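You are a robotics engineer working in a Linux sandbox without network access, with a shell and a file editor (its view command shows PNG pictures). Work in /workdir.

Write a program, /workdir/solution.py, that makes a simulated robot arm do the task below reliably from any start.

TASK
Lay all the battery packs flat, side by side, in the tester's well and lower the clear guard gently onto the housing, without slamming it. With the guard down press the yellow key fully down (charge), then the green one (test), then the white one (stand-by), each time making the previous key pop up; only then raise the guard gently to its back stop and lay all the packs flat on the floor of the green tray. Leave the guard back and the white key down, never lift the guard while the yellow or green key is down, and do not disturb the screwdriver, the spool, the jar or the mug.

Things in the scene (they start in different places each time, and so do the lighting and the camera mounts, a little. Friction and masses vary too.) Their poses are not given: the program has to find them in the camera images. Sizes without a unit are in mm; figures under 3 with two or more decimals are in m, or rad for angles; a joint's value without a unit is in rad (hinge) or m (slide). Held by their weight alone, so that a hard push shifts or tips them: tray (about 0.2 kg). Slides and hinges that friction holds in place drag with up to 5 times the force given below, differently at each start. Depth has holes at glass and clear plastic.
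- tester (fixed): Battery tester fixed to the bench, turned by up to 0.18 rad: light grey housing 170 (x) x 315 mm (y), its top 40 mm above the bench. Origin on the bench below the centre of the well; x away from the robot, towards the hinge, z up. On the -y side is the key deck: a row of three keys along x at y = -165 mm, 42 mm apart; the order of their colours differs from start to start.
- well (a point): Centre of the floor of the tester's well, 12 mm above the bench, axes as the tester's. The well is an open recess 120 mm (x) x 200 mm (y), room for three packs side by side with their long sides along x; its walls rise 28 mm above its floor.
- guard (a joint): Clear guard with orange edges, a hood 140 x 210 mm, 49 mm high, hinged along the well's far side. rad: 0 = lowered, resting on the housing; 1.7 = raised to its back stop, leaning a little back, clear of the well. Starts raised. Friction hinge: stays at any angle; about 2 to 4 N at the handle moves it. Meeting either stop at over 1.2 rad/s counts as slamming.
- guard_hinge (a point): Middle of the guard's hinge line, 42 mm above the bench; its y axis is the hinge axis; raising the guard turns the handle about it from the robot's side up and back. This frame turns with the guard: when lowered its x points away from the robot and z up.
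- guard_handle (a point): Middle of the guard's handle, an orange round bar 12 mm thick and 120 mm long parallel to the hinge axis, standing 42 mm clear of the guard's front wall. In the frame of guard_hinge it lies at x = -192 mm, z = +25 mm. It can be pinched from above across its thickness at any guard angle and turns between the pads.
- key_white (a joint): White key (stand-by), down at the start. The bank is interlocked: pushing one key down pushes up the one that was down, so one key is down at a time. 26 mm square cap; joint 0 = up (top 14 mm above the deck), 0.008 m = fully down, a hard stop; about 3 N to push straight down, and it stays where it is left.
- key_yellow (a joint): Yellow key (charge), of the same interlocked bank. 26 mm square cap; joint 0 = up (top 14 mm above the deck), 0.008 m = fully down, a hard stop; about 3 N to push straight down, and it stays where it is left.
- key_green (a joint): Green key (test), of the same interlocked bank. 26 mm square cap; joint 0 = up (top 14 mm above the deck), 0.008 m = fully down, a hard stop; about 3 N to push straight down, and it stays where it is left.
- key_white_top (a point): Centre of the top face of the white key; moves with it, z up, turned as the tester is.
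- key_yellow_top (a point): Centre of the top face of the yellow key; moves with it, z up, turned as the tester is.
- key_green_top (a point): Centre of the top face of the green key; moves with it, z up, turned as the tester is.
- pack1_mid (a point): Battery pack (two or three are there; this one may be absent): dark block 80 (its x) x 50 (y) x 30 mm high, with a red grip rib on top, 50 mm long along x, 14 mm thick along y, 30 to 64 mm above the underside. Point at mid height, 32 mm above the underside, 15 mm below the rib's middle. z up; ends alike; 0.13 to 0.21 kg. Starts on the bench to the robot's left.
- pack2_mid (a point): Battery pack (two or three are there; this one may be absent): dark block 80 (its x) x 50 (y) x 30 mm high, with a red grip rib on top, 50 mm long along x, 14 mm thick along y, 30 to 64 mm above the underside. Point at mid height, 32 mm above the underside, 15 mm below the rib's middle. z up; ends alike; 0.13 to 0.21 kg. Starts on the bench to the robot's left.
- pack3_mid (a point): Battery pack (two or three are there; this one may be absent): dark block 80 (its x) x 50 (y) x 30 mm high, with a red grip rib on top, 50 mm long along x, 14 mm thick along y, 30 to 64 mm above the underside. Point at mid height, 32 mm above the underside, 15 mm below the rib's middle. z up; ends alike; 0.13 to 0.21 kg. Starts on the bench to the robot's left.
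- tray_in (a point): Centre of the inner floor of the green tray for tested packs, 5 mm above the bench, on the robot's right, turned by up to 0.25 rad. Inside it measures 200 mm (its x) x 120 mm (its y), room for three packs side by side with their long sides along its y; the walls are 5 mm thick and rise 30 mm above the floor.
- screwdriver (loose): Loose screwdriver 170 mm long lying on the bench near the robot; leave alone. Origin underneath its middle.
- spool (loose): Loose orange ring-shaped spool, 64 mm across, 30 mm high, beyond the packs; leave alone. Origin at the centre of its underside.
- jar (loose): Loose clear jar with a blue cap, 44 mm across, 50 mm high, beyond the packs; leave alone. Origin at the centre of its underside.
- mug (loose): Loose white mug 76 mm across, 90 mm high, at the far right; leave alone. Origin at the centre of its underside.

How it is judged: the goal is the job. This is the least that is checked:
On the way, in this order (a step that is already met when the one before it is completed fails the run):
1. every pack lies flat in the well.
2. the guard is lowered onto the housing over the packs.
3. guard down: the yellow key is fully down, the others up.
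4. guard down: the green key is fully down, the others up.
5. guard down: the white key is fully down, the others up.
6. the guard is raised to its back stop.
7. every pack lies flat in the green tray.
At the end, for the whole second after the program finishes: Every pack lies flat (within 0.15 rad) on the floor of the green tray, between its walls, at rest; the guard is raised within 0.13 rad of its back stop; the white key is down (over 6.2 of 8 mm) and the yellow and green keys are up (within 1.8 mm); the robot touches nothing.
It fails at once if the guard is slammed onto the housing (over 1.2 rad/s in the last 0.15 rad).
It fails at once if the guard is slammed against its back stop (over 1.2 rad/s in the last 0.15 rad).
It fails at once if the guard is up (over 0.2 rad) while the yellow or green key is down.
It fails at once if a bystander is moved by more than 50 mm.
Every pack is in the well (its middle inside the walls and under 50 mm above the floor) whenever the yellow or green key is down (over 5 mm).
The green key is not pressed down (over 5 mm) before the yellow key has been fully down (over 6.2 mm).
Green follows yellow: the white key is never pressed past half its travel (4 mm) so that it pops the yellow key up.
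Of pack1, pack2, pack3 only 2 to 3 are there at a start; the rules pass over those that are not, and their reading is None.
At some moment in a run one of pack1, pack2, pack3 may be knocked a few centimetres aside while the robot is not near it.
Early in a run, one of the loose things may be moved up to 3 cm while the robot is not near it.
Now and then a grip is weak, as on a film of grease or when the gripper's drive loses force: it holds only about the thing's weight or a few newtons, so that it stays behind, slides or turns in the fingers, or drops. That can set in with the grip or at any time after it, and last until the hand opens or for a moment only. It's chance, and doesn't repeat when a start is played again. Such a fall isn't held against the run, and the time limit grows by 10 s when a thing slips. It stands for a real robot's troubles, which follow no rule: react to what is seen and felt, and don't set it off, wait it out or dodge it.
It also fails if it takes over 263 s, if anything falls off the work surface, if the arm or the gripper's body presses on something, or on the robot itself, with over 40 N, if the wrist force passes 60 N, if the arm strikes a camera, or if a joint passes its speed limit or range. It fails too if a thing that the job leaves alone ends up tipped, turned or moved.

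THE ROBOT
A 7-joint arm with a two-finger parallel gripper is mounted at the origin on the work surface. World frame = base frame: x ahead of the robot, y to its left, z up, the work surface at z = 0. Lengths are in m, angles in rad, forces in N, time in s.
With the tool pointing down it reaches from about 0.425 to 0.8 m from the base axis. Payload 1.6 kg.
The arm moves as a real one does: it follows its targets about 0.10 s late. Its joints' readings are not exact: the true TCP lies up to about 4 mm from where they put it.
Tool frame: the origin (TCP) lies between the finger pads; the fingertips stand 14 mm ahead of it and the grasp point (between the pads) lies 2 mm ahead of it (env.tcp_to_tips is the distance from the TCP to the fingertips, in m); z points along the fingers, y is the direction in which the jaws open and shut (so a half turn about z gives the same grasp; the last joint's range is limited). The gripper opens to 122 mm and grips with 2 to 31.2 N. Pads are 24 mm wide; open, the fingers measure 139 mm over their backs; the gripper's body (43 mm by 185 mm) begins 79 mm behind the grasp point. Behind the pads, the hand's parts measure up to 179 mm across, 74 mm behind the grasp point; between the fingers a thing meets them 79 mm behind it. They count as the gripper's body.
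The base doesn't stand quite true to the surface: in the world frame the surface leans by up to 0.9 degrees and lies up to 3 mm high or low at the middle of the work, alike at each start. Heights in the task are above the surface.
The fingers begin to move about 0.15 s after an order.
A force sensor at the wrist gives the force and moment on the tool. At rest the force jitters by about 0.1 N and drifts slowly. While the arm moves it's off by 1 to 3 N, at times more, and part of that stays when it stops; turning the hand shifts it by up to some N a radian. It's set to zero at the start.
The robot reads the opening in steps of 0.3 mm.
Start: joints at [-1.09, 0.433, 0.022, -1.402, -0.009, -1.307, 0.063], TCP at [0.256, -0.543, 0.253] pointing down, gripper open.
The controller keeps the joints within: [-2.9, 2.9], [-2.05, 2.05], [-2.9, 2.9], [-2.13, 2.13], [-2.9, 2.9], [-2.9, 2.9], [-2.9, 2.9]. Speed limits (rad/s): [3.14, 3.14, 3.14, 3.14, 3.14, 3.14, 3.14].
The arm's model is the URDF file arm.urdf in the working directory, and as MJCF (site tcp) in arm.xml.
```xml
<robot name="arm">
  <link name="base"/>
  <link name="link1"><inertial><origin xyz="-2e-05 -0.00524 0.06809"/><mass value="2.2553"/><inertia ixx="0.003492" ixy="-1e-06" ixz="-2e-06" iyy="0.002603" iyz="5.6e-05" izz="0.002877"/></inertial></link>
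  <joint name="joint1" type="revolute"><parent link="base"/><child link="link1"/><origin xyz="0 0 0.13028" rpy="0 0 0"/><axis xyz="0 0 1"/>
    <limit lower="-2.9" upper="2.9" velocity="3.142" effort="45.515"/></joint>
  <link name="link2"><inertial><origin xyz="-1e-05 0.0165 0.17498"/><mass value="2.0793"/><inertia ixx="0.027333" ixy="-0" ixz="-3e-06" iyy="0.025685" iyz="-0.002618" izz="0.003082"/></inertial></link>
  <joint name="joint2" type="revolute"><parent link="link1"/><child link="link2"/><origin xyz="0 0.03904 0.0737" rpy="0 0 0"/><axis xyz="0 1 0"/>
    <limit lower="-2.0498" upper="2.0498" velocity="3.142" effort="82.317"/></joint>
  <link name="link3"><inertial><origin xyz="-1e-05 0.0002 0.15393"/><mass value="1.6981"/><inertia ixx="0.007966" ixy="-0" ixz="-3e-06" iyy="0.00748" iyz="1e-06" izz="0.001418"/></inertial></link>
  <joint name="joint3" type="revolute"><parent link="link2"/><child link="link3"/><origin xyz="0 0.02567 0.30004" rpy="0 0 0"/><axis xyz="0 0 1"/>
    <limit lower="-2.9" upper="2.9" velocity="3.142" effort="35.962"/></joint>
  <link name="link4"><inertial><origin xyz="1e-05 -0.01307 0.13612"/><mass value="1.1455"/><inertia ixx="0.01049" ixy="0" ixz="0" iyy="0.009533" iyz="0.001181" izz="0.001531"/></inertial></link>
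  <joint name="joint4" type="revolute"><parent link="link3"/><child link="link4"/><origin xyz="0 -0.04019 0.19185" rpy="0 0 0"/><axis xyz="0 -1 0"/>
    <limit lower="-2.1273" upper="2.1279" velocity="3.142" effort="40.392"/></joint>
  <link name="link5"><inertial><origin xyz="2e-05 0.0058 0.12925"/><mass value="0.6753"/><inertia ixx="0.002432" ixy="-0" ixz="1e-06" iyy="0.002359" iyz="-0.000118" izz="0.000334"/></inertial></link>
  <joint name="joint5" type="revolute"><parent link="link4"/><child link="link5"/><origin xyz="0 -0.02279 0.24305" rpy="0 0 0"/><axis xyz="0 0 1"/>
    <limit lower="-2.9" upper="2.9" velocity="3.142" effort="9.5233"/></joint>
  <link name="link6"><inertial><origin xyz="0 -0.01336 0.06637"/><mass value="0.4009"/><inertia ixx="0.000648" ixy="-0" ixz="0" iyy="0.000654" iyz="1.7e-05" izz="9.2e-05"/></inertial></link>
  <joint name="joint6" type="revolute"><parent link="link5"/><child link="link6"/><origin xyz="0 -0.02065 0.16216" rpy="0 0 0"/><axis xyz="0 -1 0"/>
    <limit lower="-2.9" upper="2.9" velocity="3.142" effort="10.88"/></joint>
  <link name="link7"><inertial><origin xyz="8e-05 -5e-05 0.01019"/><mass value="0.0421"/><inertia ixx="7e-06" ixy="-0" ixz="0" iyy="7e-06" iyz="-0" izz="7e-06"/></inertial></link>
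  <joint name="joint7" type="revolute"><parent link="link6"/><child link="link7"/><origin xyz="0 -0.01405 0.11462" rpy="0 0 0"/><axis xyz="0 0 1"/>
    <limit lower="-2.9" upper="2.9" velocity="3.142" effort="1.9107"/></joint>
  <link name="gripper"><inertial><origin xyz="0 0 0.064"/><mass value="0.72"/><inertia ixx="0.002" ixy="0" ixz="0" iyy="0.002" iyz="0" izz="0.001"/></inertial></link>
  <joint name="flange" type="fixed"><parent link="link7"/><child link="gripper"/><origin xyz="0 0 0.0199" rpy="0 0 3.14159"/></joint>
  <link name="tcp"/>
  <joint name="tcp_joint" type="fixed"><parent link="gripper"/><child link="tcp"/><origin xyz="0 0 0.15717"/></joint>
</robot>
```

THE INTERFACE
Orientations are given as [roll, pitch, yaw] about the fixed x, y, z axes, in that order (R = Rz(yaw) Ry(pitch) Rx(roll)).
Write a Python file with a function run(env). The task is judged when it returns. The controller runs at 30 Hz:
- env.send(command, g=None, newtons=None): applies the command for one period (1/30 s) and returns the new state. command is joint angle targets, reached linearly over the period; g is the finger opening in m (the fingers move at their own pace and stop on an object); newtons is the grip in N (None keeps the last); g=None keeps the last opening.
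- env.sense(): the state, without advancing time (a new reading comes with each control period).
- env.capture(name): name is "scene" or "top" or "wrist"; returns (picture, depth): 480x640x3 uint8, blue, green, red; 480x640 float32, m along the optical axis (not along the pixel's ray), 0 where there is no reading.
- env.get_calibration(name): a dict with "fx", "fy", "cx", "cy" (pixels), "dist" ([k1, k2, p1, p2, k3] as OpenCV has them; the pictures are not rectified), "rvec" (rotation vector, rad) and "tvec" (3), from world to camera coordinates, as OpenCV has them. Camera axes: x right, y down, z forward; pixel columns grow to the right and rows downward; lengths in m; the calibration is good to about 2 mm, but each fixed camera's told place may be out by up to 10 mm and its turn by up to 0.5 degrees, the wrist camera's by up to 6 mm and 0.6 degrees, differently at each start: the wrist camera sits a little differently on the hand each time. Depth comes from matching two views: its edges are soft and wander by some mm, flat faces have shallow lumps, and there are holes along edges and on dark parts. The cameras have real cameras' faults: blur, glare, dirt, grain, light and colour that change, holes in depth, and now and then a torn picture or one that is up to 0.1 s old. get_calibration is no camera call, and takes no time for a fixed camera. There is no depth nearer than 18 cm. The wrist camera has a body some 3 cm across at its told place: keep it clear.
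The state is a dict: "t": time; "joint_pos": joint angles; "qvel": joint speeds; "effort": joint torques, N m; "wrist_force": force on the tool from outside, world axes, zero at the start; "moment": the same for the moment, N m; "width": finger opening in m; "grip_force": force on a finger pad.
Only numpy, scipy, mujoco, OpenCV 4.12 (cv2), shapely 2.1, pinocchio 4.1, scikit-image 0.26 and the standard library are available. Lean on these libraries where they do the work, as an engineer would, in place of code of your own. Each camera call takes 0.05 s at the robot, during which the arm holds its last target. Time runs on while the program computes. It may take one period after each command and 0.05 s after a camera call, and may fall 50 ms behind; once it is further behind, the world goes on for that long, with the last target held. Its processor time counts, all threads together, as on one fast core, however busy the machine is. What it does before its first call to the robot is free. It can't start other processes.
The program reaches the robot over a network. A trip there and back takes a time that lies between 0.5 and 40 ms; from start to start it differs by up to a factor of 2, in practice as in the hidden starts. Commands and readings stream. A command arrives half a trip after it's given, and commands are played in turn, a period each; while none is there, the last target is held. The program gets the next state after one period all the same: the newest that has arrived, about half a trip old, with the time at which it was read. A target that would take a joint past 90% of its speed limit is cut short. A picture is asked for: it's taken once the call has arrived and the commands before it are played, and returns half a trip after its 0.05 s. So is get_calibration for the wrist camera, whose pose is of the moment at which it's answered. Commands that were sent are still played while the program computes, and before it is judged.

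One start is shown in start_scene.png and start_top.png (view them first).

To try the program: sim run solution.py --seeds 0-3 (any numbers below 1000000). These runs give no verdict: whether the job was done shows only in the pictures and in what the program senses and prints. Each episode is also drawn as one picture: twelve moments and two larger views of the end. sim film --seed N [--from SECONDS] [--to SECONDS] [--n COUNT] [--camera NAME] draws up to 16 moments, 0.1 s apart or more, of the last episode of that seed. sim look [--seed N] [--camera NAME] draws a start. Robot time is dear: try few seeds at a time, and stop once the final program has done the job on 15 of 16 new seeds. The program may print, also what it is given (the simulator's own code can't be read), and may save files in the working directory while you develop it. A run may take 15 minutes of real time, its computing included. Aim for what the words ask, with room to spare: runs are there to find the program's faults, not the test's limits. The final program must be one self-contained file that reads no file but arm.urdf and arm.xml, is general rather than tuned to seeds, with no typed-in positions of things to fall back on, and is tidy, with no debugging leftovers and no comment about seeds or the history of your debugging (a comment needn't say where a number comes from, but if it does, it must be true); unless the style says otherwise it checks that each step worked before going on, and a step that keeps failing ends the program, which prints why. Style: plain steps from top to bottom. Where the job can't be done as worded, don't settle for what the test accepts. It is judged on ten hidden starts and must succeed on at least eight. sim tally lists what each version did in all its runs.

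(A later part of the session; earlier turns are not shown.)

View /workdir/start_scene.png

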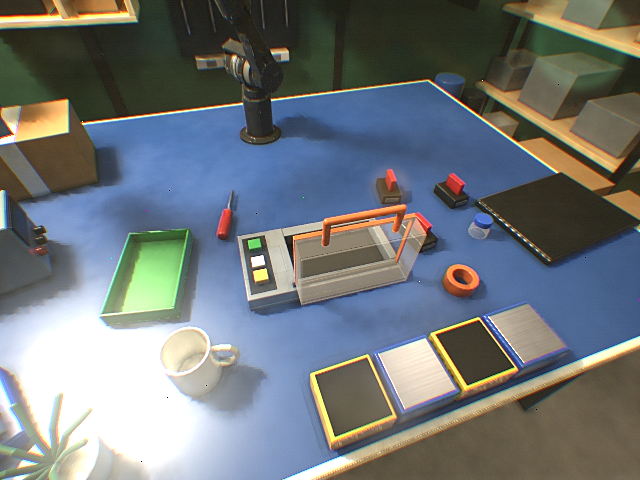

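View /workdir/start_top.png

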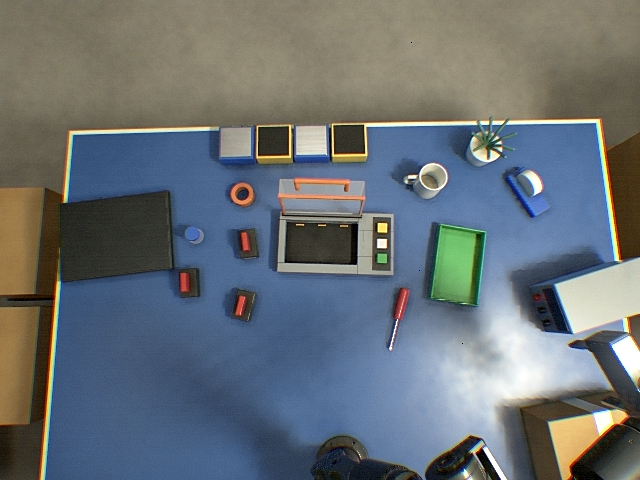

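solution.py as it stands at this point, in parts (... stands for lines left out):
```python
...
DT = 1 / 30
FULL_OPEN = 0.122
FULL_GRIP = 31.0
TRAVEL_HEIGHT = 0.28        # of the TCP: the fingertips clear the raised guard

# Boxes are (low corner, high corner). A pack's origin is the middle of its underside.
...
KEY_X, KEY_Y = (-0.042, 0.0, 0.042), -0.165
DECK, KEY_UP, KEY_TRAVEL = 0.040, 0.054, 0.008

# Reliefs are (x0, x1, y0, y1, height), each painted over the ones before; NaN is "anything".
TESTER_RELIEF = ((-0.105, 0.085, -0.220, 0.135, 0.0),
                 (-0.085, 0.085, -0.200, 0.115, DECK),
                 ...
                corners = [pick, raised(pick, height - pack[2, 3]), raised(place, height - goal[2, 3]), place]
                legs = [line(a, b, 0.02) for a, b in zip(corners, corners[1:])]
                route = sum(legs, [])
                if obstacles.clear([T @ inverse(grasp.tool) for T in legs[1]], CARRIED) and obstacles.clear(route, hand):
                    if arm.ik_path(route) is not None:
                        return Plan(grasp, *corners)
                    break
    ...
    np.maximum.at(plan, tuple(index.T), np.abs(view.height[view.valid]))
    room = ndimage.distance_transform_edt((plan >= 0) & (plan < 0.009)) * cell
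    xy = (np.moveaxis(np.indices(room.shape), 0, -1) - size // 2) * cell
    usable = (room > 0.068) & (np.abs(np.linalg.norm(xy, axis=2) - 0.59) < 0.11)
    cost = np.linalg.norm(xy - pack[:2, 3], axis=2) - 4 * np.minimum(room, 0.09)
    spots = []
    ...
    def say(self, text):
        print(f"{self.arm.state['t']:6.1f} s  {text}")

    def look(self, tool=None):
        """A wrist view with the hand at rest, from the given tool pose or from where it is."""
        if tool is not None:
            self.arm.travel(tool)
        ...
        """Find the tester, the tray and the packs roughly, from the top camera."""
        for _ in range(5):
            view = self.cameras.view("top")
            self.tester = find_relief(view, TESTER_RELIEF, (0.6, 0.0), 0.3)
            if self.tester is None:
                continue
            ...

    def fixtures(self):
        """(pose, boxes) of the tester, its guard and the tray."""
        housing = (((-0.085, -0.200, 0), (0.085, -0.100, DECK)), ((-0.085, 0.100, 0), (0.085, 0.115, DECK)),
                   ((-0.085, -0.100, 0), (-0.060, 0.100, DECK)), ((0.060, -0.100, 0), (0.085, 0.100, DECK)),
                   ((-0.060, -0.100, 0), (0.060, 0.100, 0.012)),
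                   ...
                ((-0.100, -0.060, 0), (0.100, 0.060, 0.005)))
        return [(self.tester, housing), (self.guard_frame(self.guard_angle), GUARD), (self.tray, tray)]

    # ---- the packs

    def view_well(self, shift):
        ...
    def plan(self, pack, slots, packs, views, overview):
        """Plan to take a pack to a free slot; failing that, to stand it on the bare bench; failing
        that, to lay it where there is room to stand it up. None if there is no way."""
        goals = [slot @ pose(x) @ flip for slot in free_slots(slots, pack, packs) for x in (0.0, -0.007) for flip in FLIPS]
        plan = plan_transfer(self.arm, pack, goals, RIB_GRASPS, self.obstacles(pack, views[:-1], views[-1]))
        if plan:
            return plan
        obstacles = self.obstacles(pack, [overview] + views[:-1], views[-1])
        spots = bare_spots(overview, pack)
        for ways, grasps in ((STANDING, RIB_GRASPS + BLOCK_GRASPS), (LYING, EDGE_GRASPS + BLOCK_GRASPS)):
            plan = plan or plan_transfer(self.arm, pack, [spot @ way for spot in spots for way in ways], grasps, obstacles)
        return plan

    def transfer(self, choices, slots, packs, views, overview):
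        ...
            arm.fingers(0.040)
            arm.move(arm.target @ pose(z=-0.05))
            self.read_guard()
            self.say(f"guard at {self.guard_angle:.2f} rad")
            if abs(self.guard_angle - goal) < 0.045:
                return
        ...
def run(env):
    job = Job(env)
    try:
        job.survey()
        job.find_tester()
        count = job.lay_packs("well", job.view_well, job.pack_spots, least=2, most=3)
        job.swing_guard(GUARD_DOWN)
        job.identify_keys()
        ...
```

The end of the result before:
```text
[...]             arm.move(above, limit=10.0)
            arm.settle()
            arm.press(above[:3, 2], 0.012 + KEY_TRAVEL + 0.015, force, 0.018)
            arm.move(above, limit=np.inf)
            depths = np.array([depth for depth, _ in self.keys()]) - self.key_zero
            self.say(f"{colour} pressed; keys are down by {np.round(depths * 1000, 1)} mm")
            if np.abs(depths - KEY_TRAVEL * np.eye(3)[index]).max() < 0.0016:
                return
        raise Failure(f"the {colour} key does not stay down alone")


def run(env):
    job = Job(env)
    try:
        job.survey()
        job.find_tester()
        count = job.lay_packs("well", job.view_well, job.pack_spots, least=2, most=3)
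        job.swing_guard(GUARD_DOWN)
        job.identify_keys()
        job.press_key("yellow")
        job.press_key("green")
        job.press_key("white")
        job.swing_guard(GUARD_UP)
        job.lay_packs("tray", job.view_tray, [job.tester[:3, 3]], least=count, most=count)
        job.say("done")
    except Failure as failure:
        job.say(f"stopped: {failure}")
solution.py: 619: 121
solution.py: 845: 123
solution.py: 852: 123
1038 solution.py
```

```bash
cd /workdir; python - <<'E'
s=open('solution.py').read()
def rep(a,b):
    global s
    assert s.count(a)==1,(a,s.count(a)); s=s.replace(a,b)
def between(a,b,new):
    global s
    i=s.index(a); j=s.index(b,i); s=s[:i]+new+s[j:]
between('        housing = (((-0.085','    # ---- the packs','''        return [(self.tester, TESTER), (self.guard_frame(self.guard_angle), GUARD), (self.tray, TRAY)]

''')
rep('''# Reliefs are''','''TESTER = (((-0.085, -0.200, 0.0), (0.085, -0.100, DECK)), ((-0.085, 0.100, 0.0), (0.085, 0.115, DECK)),
          ((-0.085, -0.100, 0.0), (-0.060, 0.100, DECK)), ((0.060, -0.100, 0.0), (0.085, 0.100, DECK)),
          ((-0.060, -0.100, 0.0), (0.060, 0.100, 0.012)),
          ((-0.055, KEY_Y - 0.013, DECK), (0.055, KEY_Y + 0.013, KEY_UP)))
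TRAY = (((-0.105, -0.065, 0.0), (0.105, -0.060, 0.035)), ((-0.105, 0.060, 0.0), (0.105, 0.065, 0.035)),
        ((-0.105, -0.060, 0.0), (-0.100, 0.060, 0.035)), ((0.100, -0.060, 0.0), (0.105, 0.060, 0.035)),
        ((-0.100, -0.060, 0.0), (0.100, 0.060, 0.005)))

# Reliefs are''')
rep("find_relief(view, TESTER_RELIEF, (0.6, 0.0), 0.3)","find_relief(view, TESTER_RELIEF, (MID_REACH, 0.0), 0.3)")
rep("TRAVEL_HEIGHT = 0.28 ","MID_REACH = 0.6             # half way between the arm's nearest and farthest reach\nTRAVEL_HEIGHT = 0.28 ")
rep("(np.abs(np.linalg.norm(xy, axis=2) - 0.59) < 0.11)","(np.abs(np.linalg.norm(xy, axis=2) - MID_REACH) < 0.115)")
rep('''        goals = [slot @ pose(x) @ flip for slot in free_slots(slots, pack, packs) for x in (0.0, -0.007) for flip in FLIPS]
''','''        goals = [slot @ pose(x) @ flip
                 for slot in free_slots(slots, pack, packs) for x in (0.0, -0.007) for flip in FLIPS]
''')
rep('''            plan = plan or plan_transfer(self.arm, pack, [spot @ way for spot in spots for way in ways], grasps, obstacles)
''','''            goals = [spot @ way for spot in spots for way in ways]
            plan = plan or plan_transfer(self.arm, pack, goals, grasps, obstacles)
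''')
rep('''                if obstacles.clear([T @ inverse(grasp.tool) for T in legs[1]], CARRIED) and obstacles.clear(route, hand):
''','''                carried = [T @ inverse(grasp.tool) for T in legs[1]]
                if obstacles.clear(carried, CARRIED) and obstacles.clear(route, hand):
''')
rep('''    def look(self, tool=None):
        """A wrist view with the hand at rest, from the given tool pose or from where it is."""''','''    def look(self, tool=None):
        """A wrist view with the hand at rest, from the given tool pose or from where it is."""''')
rep('''            self.say(f"guard at {self.guard_angle:.2f} rad")''','''            self.say(f"guard at {self.guard_angle:.3f} rad")''')
rep('''        job.survey()
        job.find_tester()
        count =''','''        job.survey()
        job.find_tester()
        count =''')
open('solution.py','w').write(s)
E
sed -n '1,/^# ---.* the steps/p' solution.py
```

```bash
cd /workdir; time sim run solution.py --seeds 100-103
```

```text
"""Load the battery tester, run its key sequence under the guard, and unload it into the tray.

The top camera tells roughly where things are; all that is touched is measured in the wrist
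camera's depth. Poses are 4x4 matrices, in the world frame unless said otherwise; m, rad, N, s.
The job itself is in run(), at the end.
"""
import itertools
from collections import namedtuple

import cv2
import mujoco
import numpy as np
from scipy import ndimage
from scipy.optimize import least_squares
from scipy.spatial.transform import Rotation

DT = 1 / 30
FULL_OPEN = 0.122
FULL_GRIP = 31.0
MID_REACH = 0.6             # half way between the arm's nearest and farthest reach
TRAVEL_HEIGHT = 0.28        # of the TCP: the fingertips clear the raised guard

# Boxes are (low corner, high corner). A pack's origin is the middle of its underside.
BLOCK = ((-0.040, -0.025, 0.0), (0.040, 0.025, 0.030))
RIB = ((-0.025, -0.007, 0.030), (0.025, 0.007, 0.064))
PACK = (BLOCK, RIB)
SLOT_PITCH = 0.062

HINGE = (0.073, 0.0, 0.042)             # in the tester's frame; x measured in depth pictures
HANDLE = np.array([-0.192, 0.0, 0.025])  # in the hinge's frame, as are the guard's boxes
GUARD = (((-0.145, -0.106, -0.002), (0.0, 0.106, 0.047)),
         ((-0.198, -0.065, 0.019), (-0.145, 0.065, 0.031)))
GUARD_DOWN, GUARD_UP = 0.0, 1.7
HANDLE_THICKNESS = 0.012
HANDLE_DEPTH = 0.004                    # how far behind the TCP the bar is pinched

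KEY_X, KEY_Y = (-0.042, 0.0, 0.042), -0.165
DECK, KEY_UP, KEY_TRAVEL = 0.040, 0.054, 0.008

TESTER = (((-0.085, -0.200, 0.0), (0.085, -0.100, DECK)), ((-0.085, 0.100, 0.0), (0.085, 0.115, DECK)),
          ((-0.085, -0.100, 0.0), (-0.060, 0.100, DECK)), ((0.060, -0.100, 0.0), (0.085, 0.100, DECK)),
          ((-0.060, -0.100, 0.0), (0.060, 0.100, 0.012)),
          ((-0.055, KEY_Y - 0.013, DECK), (0.055, KEY_Y + 0.013, KEY_UP)))
TRAY = (((-0.105, -0.065, 0.0), (0.105, -0.060, 0.035)), ((-0.105, 0.060, 0.0), (0.105, 0.065, 0.035)),
        ((-0.105, -0.060, 0.0), (-0.100, 0.060, 0.035)), ((0.100, -0.060, 0.0), (0.105, 0.060, 0.035)),
        ((-0.100, -0.060, 0.0), (0.100, 0.060, 0.005)))

# Reliefs are (x0, x1, y0, y1, height), each painted over the ones before; NaN is "anything".
TESTER_RELIEF = ((-0.105, 0.085, -0.220, 0.135, 0.0),
                 (-0.085, 0.085, -0.200, 0.115, DECK),
                 (-0.060, 0.060, -0.100, 0.100, 0.012),
                 *((x - 0.013, x + 0.013, KEY_Y - 0.013, KEY_Y + 0.013, 0.050) for x in KEY_X))
TRAY_RELIEF = ((-0.125, 0.125, -0.085, 0.085, 0.0),
               (-0.105, 0.105, -0.065, 0.065, 0.035),
               (-0.100, 0.100, -0.060, 0.060, 0.005),
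               (-0.090, 0.090, -0.050, 0.050, np.nan))


class Failure(Exception):
    """A step that cannot be done; its text says why."""


class Mishap(Exception):
    """A try at moving a pack that went wrong; it is worth looking and trying again."""


# ---------------------------------------------------------------------------------- geometry

def pose(x=0.0, y=0.0, z=0.0, roll=0.0, pitch=0.0, yaw=0.0):
    return from_vector([x, y, z, *Rotation.from_euler("xyz", [roll, pitch, yaw]).as_rotvec()])


def from_vector(v):
    """The pose with translation v[:3] and rotation vector v[3:]."""
    T = np.eye(4)
    T[:3, :3] = cv2.Rodrigues(np.array(v[3:], float))[0]
    T[:3, 3] = v[:3]
    return T


def inverse(T):
    return np.linalg.inv(T)


def to_world(T, points):
    return np.asarray(points) @ T[:3, :3].T + T[:3, 3]


def to_local(T, points):
    return (np.asarray(points) - T[:3, 3]) @ T[:3, :3]


def heading(T):
    return np.arctan2(T[1, 0], T[0, 0])


def distance(A, B):
    return np.linalg.norm(A[:3, 3] - B[:3, 3])


def turn_between(A, B):
    return Rotation.from_matrix(B[:3, :3] @ A[:3, :3].T).as_rotvec()


def raised(T, dz):
    return pose(z=dz) @ T


def overhead(T):
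    return raised(T, max(0.0, TRAVEL_HEIGHT - T[2, 3]))


def line(A, B, spacing):
    """Evenly spaced poses from A to B; a radian of turn counts as 0.15 m."""
    turn = turn_between(A, B)
    count = int(max(distance(A, B), 0.15 * np.linalg.norm(turn)) / spacing) + 2
    poses = []
    for share in np.linspace(0, 1, count):
        T = from_vector([0, 0, 0, *(share * turn)]) @ A
        T[:3, 3] = A[:3, 3] + share * (B[:3, 3] - A[:3, 3])
        poses.append(T)
    return poses


def hand_down(yaw=0.0, lean=0.0, roll=0.0):
    """The tool pointing down, its camera towards yaw and its wrist leaning the other way."""
    return pose(roll=np.pi + roll, pitch=-lean, yaw=yaw)


def box_distance(points, boxes):
    """Signed distance from points to the nearest of some boxes."""
    nearest = np.inf
    for low, high in boxes:
        out = np.maximum(np.subtract(low, points), points - np.asarray(high))
        outside = np.linalg.norm(np.maximum(out, 0), axis=-1)
        nearest = np.minimum(nearest, outside + np.minimum(out.max(axis=-1), 0))
    return nearest


def box_surface(boxes, spacing, inset=0.0):
    """Points on the faces of some boxes, and their normals."""
    points, normals = [], []
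    for box, axis, side in itertools.product(boxes, range(3), range(2)):
        ticks = [np.linspace(a + inset, b - inset, int((b - a) / spacing) + 2) for a, b in zip(*box)]
        ticks[axis] = [box[side][axis]]
        face = np.stack(np.meshgrid(*ticks), axis=-1).reshape(-1, 3)
        points.append(face)
        normals.append(np.tile(np.eye(3)[axis] * (2 * side - 1), (len(face), 1)))
    return np.vstack(points), np.vstack(normals)


def relief_height(relief, x, y):
    height = np.full(np.shape(x), np.nan)
    for x0, x1, y0, y1, level in relief:
        height[(x >= x0) & (x < x1) & (y >= y0) & (y < y1)] = level
    return height


def thin(points, count):
    """At most about count of the points, picked evenly."""
    return points[::max(1, len(points) // count)]


# --------------------------------------------------------------------------------------- arm

class Arm:
    """Kinematics and motion. Joint 3 is kept at zero, so a pose has one set of angles."""
    LIMITS = np.array([2.9, 2.05, 2.9, 2.13, 2.9, 2.9, 2.9]) - 0.03
    USED = [0, 1, 3, 4, 5, 6]

    def __init__(self, env):
        self.model = mujoco.MjModel.from_xml_path("arm.xml")
        self.data = mujoco.MjData(self.model)
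        self.env = env
        self.state = env.sense()
        self.q = np.array(self.state["joint_pos"], float)
        self.opening = FULL_OPEN

    def fk(self, q):
        self.data.qpos[:] = q
        mujoco.mj_kinematics(self.model, self.data)
        T = np.eye(4)
        T[:3, :3] = self.data.site("tcp").xmat.reshape(3, 3)
        T[:3, 3] = self.data.site("tcp").xpos
        return T

    def ik(self, T, q=None):
        """Joint angles for a tool pose, near q if that is given; None if out of reach."""
        if q is None:
            azimuth = np.arctan2(T[1, 3], T[0, 3])
            twist = (azimuth - heading(T) + np.pi) % (2 * np.pi) - np.pi
            q = [azimuth, 0.4, 0.0, -1.6, 0.0, -1.1, twist]
        q = np.array(q, float)
        jacobian = np.zeros((6, 7))
        for _ in range(30):
            now = self.fk(q)
            error = np.r_[T[:3, 3] - now[:3, 3], turn_between(now, T)]
            if np.abs(error).max() < 2e-5:
                return q if (np.abs(q) < self.LIMITS).all() else None
            mujoco.mj_comPos(self.model, self.data)
            mujoco.mj_jacSite(self.model, self.data, jacobian[:3], jacobian[3:], 0)
            J = jacobian[:, self.USED]
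            change = np.linalg.solve(J.T @ J + 1e-5 * np.eye(6), J.T @ error)
            q[self.USED] += change * min(1.0, 0.4 / np.abs(change).max())
        return None

    def ik_path(self, poses, q=None):
        path = []
        for T in poses:
            q = self.ik(T, q)
            if q is None:
                return None
            path.append(q)
        return np.array(path)

    @property
    def target(self):
        return self.fk(self.q)

    @property
    def tool(self):
        return self.fk(self.state["joint_pos"])

    @property
    def force(self):
        return np.array(self.state["wrist_force"])

    def holds(self, thickness):
        return abs(self.state["width"] - thickness) < 0.005

    def step(self, q):
        if q is None:
            raise Failure("a move leaves the arm's reach")
        self.q = np.array(q)
        self.state = self.env.send(self.q, self.opening, FULL_GRIP)

    def settle(self):
        """Wait until the tool has been still for longer than a picture can be old."""
        trail = []
        for _ in range(45):
            self.step(self.q)
            trail.append(self.tool)
            if len(trail) > 7 and max(distance(T, trail[-1]) for T in trail[-7:]) < 0.0007:
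                return

    def fingers(self, opening):
        """Open or shut the fingers and wait until they stop."""
        self.opening = opening
        widths = []
        for _ in range(60):
            self.step(self.q)
            widths.append(self.state["width"])
            if len(widths) > 10 and np.ptp(widths[-4:]) < 0.0005:
                return

    def follow(self, path, speed, limit=25.0, holding=None):
        """Play a joint path smoothly. Stops, and returns False, if the wrist feels more than
        limit or a held thing of the given thickness is lost."""
        if path is None:
            raise Failure("a move leaves the arm's reach")
        if np.abs(path[-1] - path[0]).max() < 0.001:
            return True
        length = distance(self.fk(path[0]), self.fk(path[-1]))
        sweep = np.abs(np.diff(path, axis=0)).max() * (len(path) - 1)
        duration = max(1.875 * length / speed, 1.875 * sweep / 1.8, 0.25 + 1.8 * np.sqrt(length))
        u = np.linspace(0, 1, int(duration / DT) + 2)[1:]
        rest = self.force
        for place in u ** 3 * (10 - 15 * u + 6 * u * u) * (len(path) - 1):
            i = min(int(place), len(path) - 2)
            self.step(path[i] + (place - i) * (path[i + 1] - path[i]))
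            if np.linalg.norm(self.force - rest) > limit:
                self.give_way()
                return False
            if holding and not self.holds(holding):
                return False
        return True

    def give_way(self):
        """Take the target back to where the tool is."""
        goal = self.ik(self.tool, self.q)
        for q in np.linspace(self.q, self.q if goal is None else goal, 3)[1:]:
            self.step(q)

    def move(self, T, speed=0.35, **watch):
        """Move the tool in a straight line."""
        return self.follow(self.ik_path(line(self.target, T, 0.008), self.q), speed, **watch)

    def travel(self, T):
        """Bring the empty hand to T, over the top of everything."""
        clear = self.move(overhead(self.target))
        above = self.ik(overhead(T))
        if above is None:
            raise Failure("a place to go to is out of reach")
        sweep = np.linspace(self.q, above, 20)
        lifted = [self.ik(overhead(self.fk(q)), q) for q in sweep]
        clear = clear and self.follow(sweep if any(q is None for q in lifted) else np.array(lifted), 0.5)
        if not (clear and self.move(T)):
            raise Failure("the hand met something on its way")

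    def press(self, direction, travel, force, speed, holding=None):
        """Advance, slower as resistance grows, until it reaches force (True) or travel is used up."""
        start, rest, done = self.target, self.force, 0.0
        while done < travel and (holding is None or self.holds(holding)):
            felt = (rest - self.force) @ direction
            if felt > force:
                return True
            done += speed * DT * np.clip(1.15 - 1.5 * felt / force, 0.25, 1.0)
            self.step(self.ik(pose(*(done * direction)) @ start, self.q))
        return False


# ------------------------------------------------------------------------------------ vision

class Cameras:
    """Takes views; mounts are the corrections to the cameras' told places, in their own frames."""

    def __init__(self, env):
        self.env = env
        self.mounts = {"top": np.eye(4), "wrist": np.eye(4)}
        self.rays = {}

    def view(self, name):
        picture, depth = self.env.capture(name)
        told = self.env.get_calibration(name)
        lens = (np.array([[told["fx"], 0, told["cx"]], [0, told["fy"], told["cy"]], [0, 0, 1]]),
                np.array(told["dist"], float))
        if name not in self.rays:
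            pixels = np.mgrid[:640, :480].T.reshape(-1, 1, 2).astype(float)
            flat = cv2.undistortPoints(pixels, *lens).reshape(480, 640, 2)
            self.rays[name] = np.dstack([flat, np.ones((480, 640))])
        camera = inverse(from_vector([*np.ravel(told["tvec"]), *np.ravel(told["rvec"])]))
        return View(picture, depth, self.rays[name], lens, camera @ self.mounts[name])


class View:
    """One picture as a coloured cloud, with the bench's plane as it is seen there."""

    def __init__(self, picture, depth, rays, lens, camera):
        self.lens, self.camera = lens, camera
        self.depth = cv2.medianBlur(depth, 5)
        half = np.s_[::2, ::2]
        self.points = to_world(camera, rays[half] * self.depth[half][..., None])
        self.colour = cv2.blur(picture, (3, 3))[half].astype(float)
        self.valid = self.depth[half] > 0
        step = cv2.morphologyEx(self.depth, cv2.MORPH_GRADIENT, np.ones((5, 5)))[half]
        self.solid = self.valid & (step < 0.009)    # off the soft edges of the depth
        self.bench = self.fit_bench()
        self.level = to_local(self.bench, self.points)
        self.height = self.level[..., 2]

    def fit_bench(self):
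        """The plane through most points near z = 0, as a frame that all but matches the world's."""
        points = self.points[self.solid]
        points = thin(points[(np.abs(points[:, 2]) < 0.03) & (np.hypot(*points[:, :2].T) < 0.9)], 3000)
        if len(points) < 100:
            raise Failure("the bench cannot be seen")
        A, z = np.c_[points[:, :2], np.ones(len(points))], points[:, 2]
        picks = np.random.default_rng(0).integers(len(z), size=(80, 3))
        planes = (np.linalg.pinv(A[picks]) @ z[picks][..., None])[..., 0]
        gaps = z - planes @ A.T
        votes = (np.abs(gaps) < 0.0015).sum(axis=1) - 3 * (gaps < -0.004).sum(axis=1)
        plane = planes[np.argmax(np.where(np.hypot(*planes[:, :2].T) < 0.04, votes, -np.inf))]
        for _ in range(3):
            on = np.abs(z - A @ plane) < 0.0025
            plane = np.linalg.lstsq(A[on], z[on], rcond=None)[0]
        return from_vector([0, 0, plane[2], plane[1], -plane[0], 0])

    def tinted(self, channel, ratio):
        """Where one colour channel (0 blue, 1 green, 2 red) outweighs both others."""
        others = np.delete(self.colour, channel, axis=2).max(axis=2)
        return self.colour[..., channel] > ratio * others + 8

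    def rib_like(self):
        """Red, or at a rib's height and bleached by glare."""
        bleached = (self.colour[..., 2] > 190) & (self.height > 0.058) & (self.height < 0.082)
< truncated lines 376-400 >
... high, low = height > 0.022, height <= 0.022
        score = cv2.matchTemplate(plan, np.float32(high / high.sum() - low / low.sum()), cv2.TM_CCORR)
        best = np.unravel_index(np.argmax(score), score.shape)
        matches.append((score.max(), *(corner + (np.array(best) + reach) * cell), yaw))
    score, *guess = max(matches)
    if score < 0.4:
        return None

    # Refine on the points along the relief's edges.
    x, y = np.mgrid[-250:250, -250:250] * 0.001 + 0.0005
    sharp = relief_height(relief, x, y)
    known = np.isfinite(sharp)
    soft = cv2.GaussianBlur(np.nan_to_num(sharp), (0, 0), 2.0)
    edges = cv2.morphologyEx(np.nan_to_num(sharp), cv2.MORPH_GRADIENT, np.ones((15, 15))) > 0.006
    edges &= ndimage.minimum_filter(known, 7)

    def sample(image, p, points):
        local = to_local(pose(p[0], p[1], yaw=p[2]), points)
        return ndimage.map_coordinates(image, local[:, :2].T * 1000 + 249.5, order=1)

    points = thin(points[sample(np.float32(edges), guess, points) > 0.5], 4000)
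    p = least_squares(lambda p: sample(soft, p, points) - points[:, 2], guess, loss="soft_l1",
                      f_scale=0.004, x_scale=[0.001, 0.001, 0.01], max_nfev=25).x
    return view.bench @ pose(p[0], p[1], yaw=p[2])


PACK_SURFACE = box_surface(PACK, 0.006, inset=0.004)
# Tilts (roll, pitch) from which a fit starts; a toppled pack often rests on its block and its rib.
UPRIGHT = ((0.0, 0.0),)
TOPPLED = UPRIGHT + ((0.45, 0.0), (0.9, 0.0), (1.57, 0.0), (2.06, 0.0), (0.0, 0.45), (0.0, 1.0),
                     (0.0, 1.57), (0.0, 1.98), (0.5, 0.5), (0.5, -0.5))


def pack_agreement(view, pack):
    """Share of a supposed pack's near side that the depth confirms, less what it sees through."""
    points, normals = PACK_SURFACE
    sight = to_local(pack, view.camera[:3, 3]) - points
    sight /= np.linalg.norm(sight, axis=1, keepdims=True)
    facing = (sight * normals).sum(axis=1) > 0.45
    for step in (0.006, 0.015, 0.03):
        facing &= box_distance(points + step * sight, PACK) > 0.002
    seen = to_local(view.camera, to_world(pack, points[facing]))
    pixels = cv2.projectPoints(seen, np.zeros(3), np.zeros(3), *view.lens)[0][:, 0]
    gap = ndimage.map_coordinates(view.depth, pixels.T[::-1], order=0) - seen[:, 2]
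    return np.mean(np.abs(gap) < 0.004) - 3 * np.mean(gap > 0.012)


def fit_pack(view, rib, around, tilts, tries):
    """The best pack pose, and its agreement, from points on a rib and the points around it."""
    def misfit(rib_local, around_local):
        return np.concatenate([box_distance(rib_local, [RIB]), box_distance(around_local, PACK)], axis=-1)

    # Starts: put the visible faces of the rib, or of the block, on what was seen of them, at the best yaw.
    starts = []
    for tilt, (box, points) in itertools.product(tilts, ((RIB, rib), (BLOCK, around))):
        rotations = Rotation.from_euler("xyz", [(*tilt, yaw) for yaw in np.arange(0, 6.28, 0.2)]).as_matrix()
        sight = (view.camera[:3, 3] - points.mean(axis=0)) @ rotations
        visible = np.mean(box, axis=0) + sight / np.sum(2 * np.abs(sight) / np.ptp(box, axis=0), axis=1, keepdims=True)
        origins = points.mean(axis=0) - np.einsum("nij,nj->ni", rotations, visible)
        local = [(few - origins[:, None]) @ rotations for few in (thin(rib, 25), thin(around, 70))]
        costs = np.minimum(np.abs(misfit(*local)), 0.010).mean(axis=1)
        start = np.eye(4)
        start[:3, :3], start[:3, 3] = rotations[np.argmin(costs)], origins[np.argmin(costs)]
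        starts.append((costs.min(), start))

    fits = []
    for _, start in sorted(starts, key=lambda entry: entry[0])[:tries]:
        both = to_local(start, thin(rib, 150)), to_local(start, thin(around, 600))
        v = least_squares(lambda v: misfit(*(to_local(from_vector(v), points) for points in both)), np.zeros(6),
                          loss="cauchy", f_scale=0.0015, x_scale=[0.002] * 3 + [0.05] * 3, max_nfev=20).x
        pack = start @ from_vector(v)
        fits.append((pack, pack_agreement(view, pack)))
        if fits[-1][1] > 0.85:
            break
    return max(fits, key=lambda fit: fit[1])


def find_packs(view, fixtures):
    """Poses of the packs in a wrist view, however they lie; fixtures are (pose, boxes) to pass over.
    A pack's ends are alike: its x is taken to point ahead or to the right."""
    free = view.valid & (view.height > 0.008) & (view.height < 0.14)
    for frame, boxes in fixtures:
        free[free] = box_distance(to_local(frame, view.points[free]), boxes) > 0.004
    ribs = sorted(blobs(free & view.solid & view.rib_like(), 15), key=np.sum, reverse=True)
    packs = []
    for tilts, tries, reach, enough in ((UPRIGHT, 2, 0.06, 0.7), (TOPPLED, 8, 0.075, 0.5)):
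        for blob in ribs:
            near = free & (np.linalg.norm(view.points - view.points[blob].mean(axis=0), axis=2) < reach)
            if free[blob].mean() < 0.5 or np.sum(near & ~blob) < 50 or np.sum(view.height[near] > 0.042) < 30:
                continue
            pack, agreement = fit_pack(view, view.points[blob], view.points[near & ~blob], tilts, tries)
            if agreement > enough and to_local(view.bench, to_world(pack, PACK_SURFACE[0]))[:, 2].min() > -0.005:
                packs.append(pack if pack[0, 0] > 0.5 * pack[1, 0] else pack @ pose(yaw=np.pi))
                free[free] = box_distance(to_local(pack, view.points[free]), PACK) > 0.005
    return packs


def handle_angle(points):
    """The guard's angle that puts its handle in line with points in the lowered hinge's frame."""
    return np.arctan2(points[..., 2], -points[..., 0]) - np.arctan2(HANDLE[2], -HANDLE[0])


def find_guard_angle(view, tester):
    """The guard's angle, from where its handle's bar is on its circle; or None."""
    hinge = tester @ pose(*HINGE)
    points = to_local(hinge, view.points[view.solid])
    sight = to_local(hinge, view.camera[:3, 3]) - points
    points = points - 0.005 * sight / np.linalg.norm(sight, axis=1, keepdims=True)
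    on_circle = np.abs(np.hypot(points[:, 0], points[:, 2]) - np.linalg.norm(HANDLE)) < 0.009
    points = points[on_circle & (np.abs(points[:, 1]) < 0.045)]
    angles = handle_angle(points)
    angles = angles[(angles > GUARD_DOWN - 0.1) & (angles < GUARD_UP + 0.1)]
    return np.median(angles) if len(angles) > 20 else None


def read_keys(view, tester):
    """For each key along the row, how far it is down and its colour; or None."""
    local, colours = to_local(tester, view.points[view.solid]), view.colour[view.solid]
    keys = []
    for x in KEY_X:
        offset = np.abs(local[:, :2] - [x, KEY_Y]).max(axis=1)
        cap, deck = offset < 0.007, (offset > 0.018) & (offset < 0.024)
        if cap.sum() < 15 or deck.sum() < 15:
            return None
        standing = np.median(local[cap, 2]) - np.median(local[deck, 2])
        keys.append((KEY_UP - DECK - standing, np.median(colours[cap], axis=0)))
    return keys


# ------------------------------------------------------------------------ planning a transfer

# The tool's pose in the pack's frame, the thickness pinched, and the opening to come in with.
Grasp = namedtuple("Grasp", "tool thickness opening")
# The tool's poses: gripping, lifted, over the goal, and at the goal.
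Plan = namedtuple("Plan", "grasp pick lifted over place")

FLIPS = (pose(), pose(yaw=np.pi))
# Leaning towards the robot and pinching on its side of the middle both keep the camera off the
# raised guard; close to the base there is less room to lean. The steep leans are for tilted packs.
RIB_GRASPS = [Grasp(flip @ pose(x, 0.0, 0.052 + 0.004 * abs(lean)) @ hand_down(lean=lean), 0.014, 0.036)
              for options in (((0.14, -0.004), (0.1, -0.008), (0.05, -0.012), (0.0, -0.012), (0.3, 0.0)),
                              ((0.0, 0.0), (-0.2, 0.0), (0.5, 0.0), (-0.5, 0.0), (0.8, 0.0), (-0.8, 0.0)))
              for flip in FLIPS for lean, x in options]
# For a pack that has toppled: across the block's length or width, to stand it up; across its
# thickness, to lift it out of a tight place.
BLOCK_GRASPS = [Grasp(flip @ pose(z=0.016) @ hand_down(yaw, side * lean) @ pose(z=-back), size, size + 0.020)
                for yaw, size, back in ((np.pi / 2, 0.080, 0.012), (0.0, 0.050, 0.012),
                                        (np.pi / 2, 0.080, 0.023), (0.0, 0.050, 0.030))
                for lean in (0.8, 0.95, 1.15, 1.35, 1.5, 0.55, 1.7, 2.0) for side in (1, -1) for flip in FLIPS]
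EDGE_GRASPS = [Grasp(flip @ edge @ hand_down(yaw, lean), 0.030, 0.046)
               for edge in (pose(y=0.025, z=0.015, roll=-np.pi / 2),
                            pose(x=0.041, z=0.015, roll=-np.pi / 2, yaw=-np.pi / 2))
               for lean in (0.15, 0.3, 0.0, 0.5, -0.3) for yaw in (0.0, np.pi) for flip in FLIPS]

# Ways to leave a pack on the bench. Let go at a small tilt, it falls flat.
YAWS = [pose(yaw=yaw) for yaw in np.pi / 4 * np.array([0, 4, 1, -1, 3, -3, 2, -2])]


def resting(*tilts):
    """Poses of a pack that touches the bench at each (roll, pitch), turned every way."""
    corners = box_surface(PACK, 1.0)[0]
    poses = [pose(roll=roll, pitch=pitch) @ pose(z=-0.02) for roll, pitch in tilts]
    return [yaw @ raised(T, -to_world(T, corners)[:, 2].min()) for T in poses for yaw in YAWS]


STANDING = resting((0, 0), (0.38, 0), (-0.38, 0), (0, 0.5), (0, -0.5))
LYING = resting((np.pi / 2, 0), (-np.pi / 2, 0), (0, np.pi / 2), (0, -np.pi / 2))

APPROACH = 0.105    # from a grasp back along the fingers to where the pack is looked at
RETREAT = 0.060     # and to where the fingers are out of its way
CARRIED = (((-0.048, -0.033, -0.020), (0.048, 0.033, 0.064)),)  # with room to slide in the fingers
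CORE = (((-0.037, -0.021, 0.010), (0.037, 0.021, 0.030)),)     # must find its place empty


def hand_boxes(opening):
    """The hand in the tool's frame, with a margin: pads, finger roots, body, camera and wrist."""
    y = opening / 2
    return (((-0.014, -y - 0.012, -0.035), (0.014, y + 0.012, 0.017)),
            ((-0.018, -y - 0.028, -0.075), (0.018, y + 0.028, -0.035)),
            ((-0.028, -0.099, -0.165), (0.028, 0.099, -0.068)),
            ((0.042, -0.042, -0.162), (0.094, 0.010, -0.110)),
            ((-0.050, -0.050, -0.330), (0.050, 0.050, -0.165)))


class Obstacles:
    """Points to keep out of, and the bench."""

    def __init__(self, points, bench):
        self.points, self.bench = points, bench

    def clear(self, poses, boxes):
        """Whether the boxes, carried through the poses, take in no more than a stray point."""
        corners = np.array([corner for box in boxes for corner in itertools.product(*zip(*box))])
        centre, reach = (corners.max(axis=0) + corners.min(axis=0)) / 2, np.linalg.norm(np.ptp(corners, axis=0)) / 2
        for T in poses:
            if to_local(self.bench, to_world(T, corners))[:, 2].min() < 0:
                return False
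            near = self.points[np.sum((self.points - to_world(T, centre)) ** 2, axis=1) < reach ** 2]
            if np.sum(box_distance(to_local(T, near), boxes) < 0) > 1:
                return False
        return True


def plan_transfer(arm, pack, goals, grasps, obstacles):
    """The first way of taking the pack to one of the goals that is in reach and clear; or None.
    The pack is carried as low as the things under it allow, so that it has not far to fall."""
    def open_to(tool, back, hand):
        if tool[2, 2] > -0.55:
            return False
        backed = tool @ pose(z=-back)
        way = line(overhead(backed), backed, 0.04) + line(backed, tool, 0.03)
        return obstacles.clear(way[::-1], hand) and arm.ik_path(way) is not None

    goals = [goal for goal in goals if obstacles.clear([goal], CORE)]
    for grasp in grasps:
        hand = hand_boxes(grasp.opening)
        pick = pack @ grasp.tool
        if not any((goal @ grasp.tool)[2, 2] < -0.55 for goal in goals) or not open_to(pick, APPROACH, hand):
            continue
        for goal in goals:
            place = goal @ grasp.tool
            if np.linalg.norm(turn_between(pick, place)) > 2.3 or not open_to(place, RETREAT, hand):
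                continue
            for height in (0.065, 0.08, 0.10, 0.13, 0.17, 0.21):
                height = max(height, pack[2, 3] + 0.03)
                corners = [pick, raised(pick, height - pack[2, 3]), raised(place, height - goal[2, 3]), place]
                legs = [line(a, b, 0.02) for a, b in zip(corners, corners[1:])]
                route = sum(legs, [])
                carried = [T @ inverse(grasp.tool) for T in legs[1]]
                if obstacles.clear(carried, CARRIED) and obstacles.clear(route, hand):
                    if arm.ik_path(route) is not None:
                        return Plan(grasp, *corners)
                    break
    return None


def lies_in(pack, slots):
    """Whether the pack lies flat on the floor that has these slots, in line with them."""
    T = inverse(slots[1]) @ pack
    return (np.abs(T[:3, 3]) < (0.025, 0.080, 0.005)).all() and abs(T[1, 0]) < 0.3 and T[2, 2] > np.cos(0.09)


def free_slots(slots, pack, packs):
    """The slots that no other pack is in the way of. For a pack that is there already the nearest
    comes first, otherwise the farthest, so that later packs need not pass over it."""
    taken = [to_world(other, PACK_SURFACE[0]) for other in packs if distance(other, pack) > 0.03]
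    free = [slot for slot in slots
            if all(box_distance(to_local(slot, points), PACK).min() > 0.004 for points in taken)]
    return sorted(free, key=lambda slot: distance(slot, pack), reverse=bool(distance(pack, slots[1]) > 0.09))


def most_askew(packs, slots):
    """A list of the one pack that is farthest off the slots; empty if all lie well."""
    offsets = [min(abs((inverse(slot) @ pack)[1, 3]) for slot in slots) for pack in packs]
    return [packs[np.argmax(offsets)]] if max(offsets, default=0) > 0.006 else []


def bare_spots(view, pack):
    """A few places on the bare bench, well in reach, roomy and near the pack; the best first."""
    cell, size = 0.01, 200
    index = np.clip(np.rint(view.level[view.valid][:, :2] / cell).astype(int) + size // 2, 0, size)
    plan = np.full((size + 1,) * 2, -1.0)
    np.maximum.at(plan, tuple(index.T), np.abs(view.height[view.valid]))
    room = ndimage.distance_transform_edt((plan >= 0) & (plan < 0.009)) * cell
    xy = (np.moveaxis(np.indices(room.shape), 0, -1) - size // 2) * cell
    usable = (room > 0.068) & (np.abs(np.linalg.norm(xy, axis=2) - MID_REACH) < 0.115)
    cost = np.linalg.norm(xy - pack[:2, 3], axis=2) - 4 * np.minimum(room, 0.09)
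    spots = []
    while usable.any() and len(spots) < 4:
        spots.append(xy[usable][np.argmin(cost[usable])])
        usable &= np.linalg.norm(xy - spots[-1], axis=2) > 0.06
    return [view.bench @ pose(*spot) for spot in spots]


# ----------------------------------------------------------------------------------- the steps
```

```text
seed 100: ran (134.29 s, 2.75 s of it while the program computed)
  peaks (forces smoothed over 0.04 s; joint_speed as a share of its limit): {'wrist_N': 17.17, 'joint_speed': 0.58}
  printed:
       8.5 s  tester found; its three views agree to 0.7 mm
      14.6 s  0 flat in the well
      29.3 s  1 flat in the well
      43.8 s  2 flat in the well
      62.3 s  guard at -0.004 rad
      69.2 s  yellow pressed; keys are down by [7.5 0.1 0. ] mm
      74.2 s  green pressed; keys are down by [0.1 0.2 7.4] mm
      78.7 s  white pressed; keys are down by [0.  7.7 0. ] mm
      93.5 s  guard at 1.695 rad
      96.4 s  0 flat in the tray
     114.4 s  1 flat in the tray
     132.3 s  2 flat in the tray
     132.3 s  done
seed 101: ran (172.36 s, 7.71 s of it while the program computed)
  peaks (forces smoothed over 0.04 s; joint_speed as a share of its limit): {'wrist_N': 16.67, 'joint_speed': 0.58}
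  printed:
       8.3 s  tester found; its three views agree to 0.5 mm
      14.2 s  0 flat in the well
      30.0 s  1 flat in the well
      46.6 s  2 flat in the well
      63.4 s  3 flat in the well
      77.8 s  guard at -0.005 rad
      85.1 s  yellow pressed; keys are down by [-0.1  7.1  0.7] mm
      90.4 s  green pressed; keys are down by [7.5 0.1 0. ] mm
      95.5 s  white pressed; keys are down by [0.1 0.1 7.6] mm
     109.6 s  guard at 1.693 rad
     112.3 s  0 flat in the tray
     131.7 s  1 flat in the tray
     150.7 s  2 flat in the tray
     170.5 s  3 flat in the tray
     170.5 s  done
seed 102: ran (133.95 s, 1.8 s of it while the program computed)
  peaks (forces smoothed over 0.04 s; joint_speed as a share of its limit): {'wrist_N': 16.44, 'joint_speed': 0.58}
  printed:
       8.0 s  tester found; its three views agree to 0.3 mm
      14.1 s  0 flat in the well
      28.7 s  1 flat in the well
      42.9 s  2 flat in the well
      61.0 s  guard at -0.006 rad
      68.1 s  yellow pressed; keys are down by [-0.2  0.3  7.3] mm
      72.7 s  green pressed; keys are down by [ 7.4 -0.   0.1] mm
      77.5 s  white pressed; keys are down by [-0.1  7.6  0.1] mm
      92.5 s  guard at 1.693 rad
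      95.4 s  0 flat in the tray
     114.1 s  1 flat in the tray
     132.4 s  2 flat in the tray
     132.4 s  done
seed 103: ran (137.35 s, 3.85 s of it while the program computed)
  peaks (forces smoothed over 0.04 s; joint_speed as a share of its limit): {'wrist_N': 16.77, 'joint_speed': 0.59}
  printed:
       8.5 s  tester found; its three views agree to 0.5 mm
      14.6 s  0 flat in the well
      30.6 s  1 flat in the well
      47.8 s  2 flat in the well
      65.9 s  guard at -0.005 rad
      73.1 s  yellow pressed; keys are down by [7.4 0.1 0.2] mm
      78.0 s  green pressed; keys are down by [-0.1  7.7  0. ] mm
      82.9 s  white pressed; keys are down by [-0.1  0.   7.7] mm
      97.0 s  guard at 1.693 rad
      99.8 s  0 flat in the tray
     116.4 s  1 flat in the tray
     135.6 s  2 flat in the tray
     135.6 s  done
seed 100 drawn, picture: /workdir/pics/film_25_100.png
seed 101 drawn, picture: /workdir/pics/film_25_101.png
seed 102 drawn, picture: /workdir/pics/film_25_102.png
seed 103 drawn, picture: /workdir/pics/film_25_103.png
4 run

real	7m21.951s
user	0m0.064s
sys	0m0.028s
```

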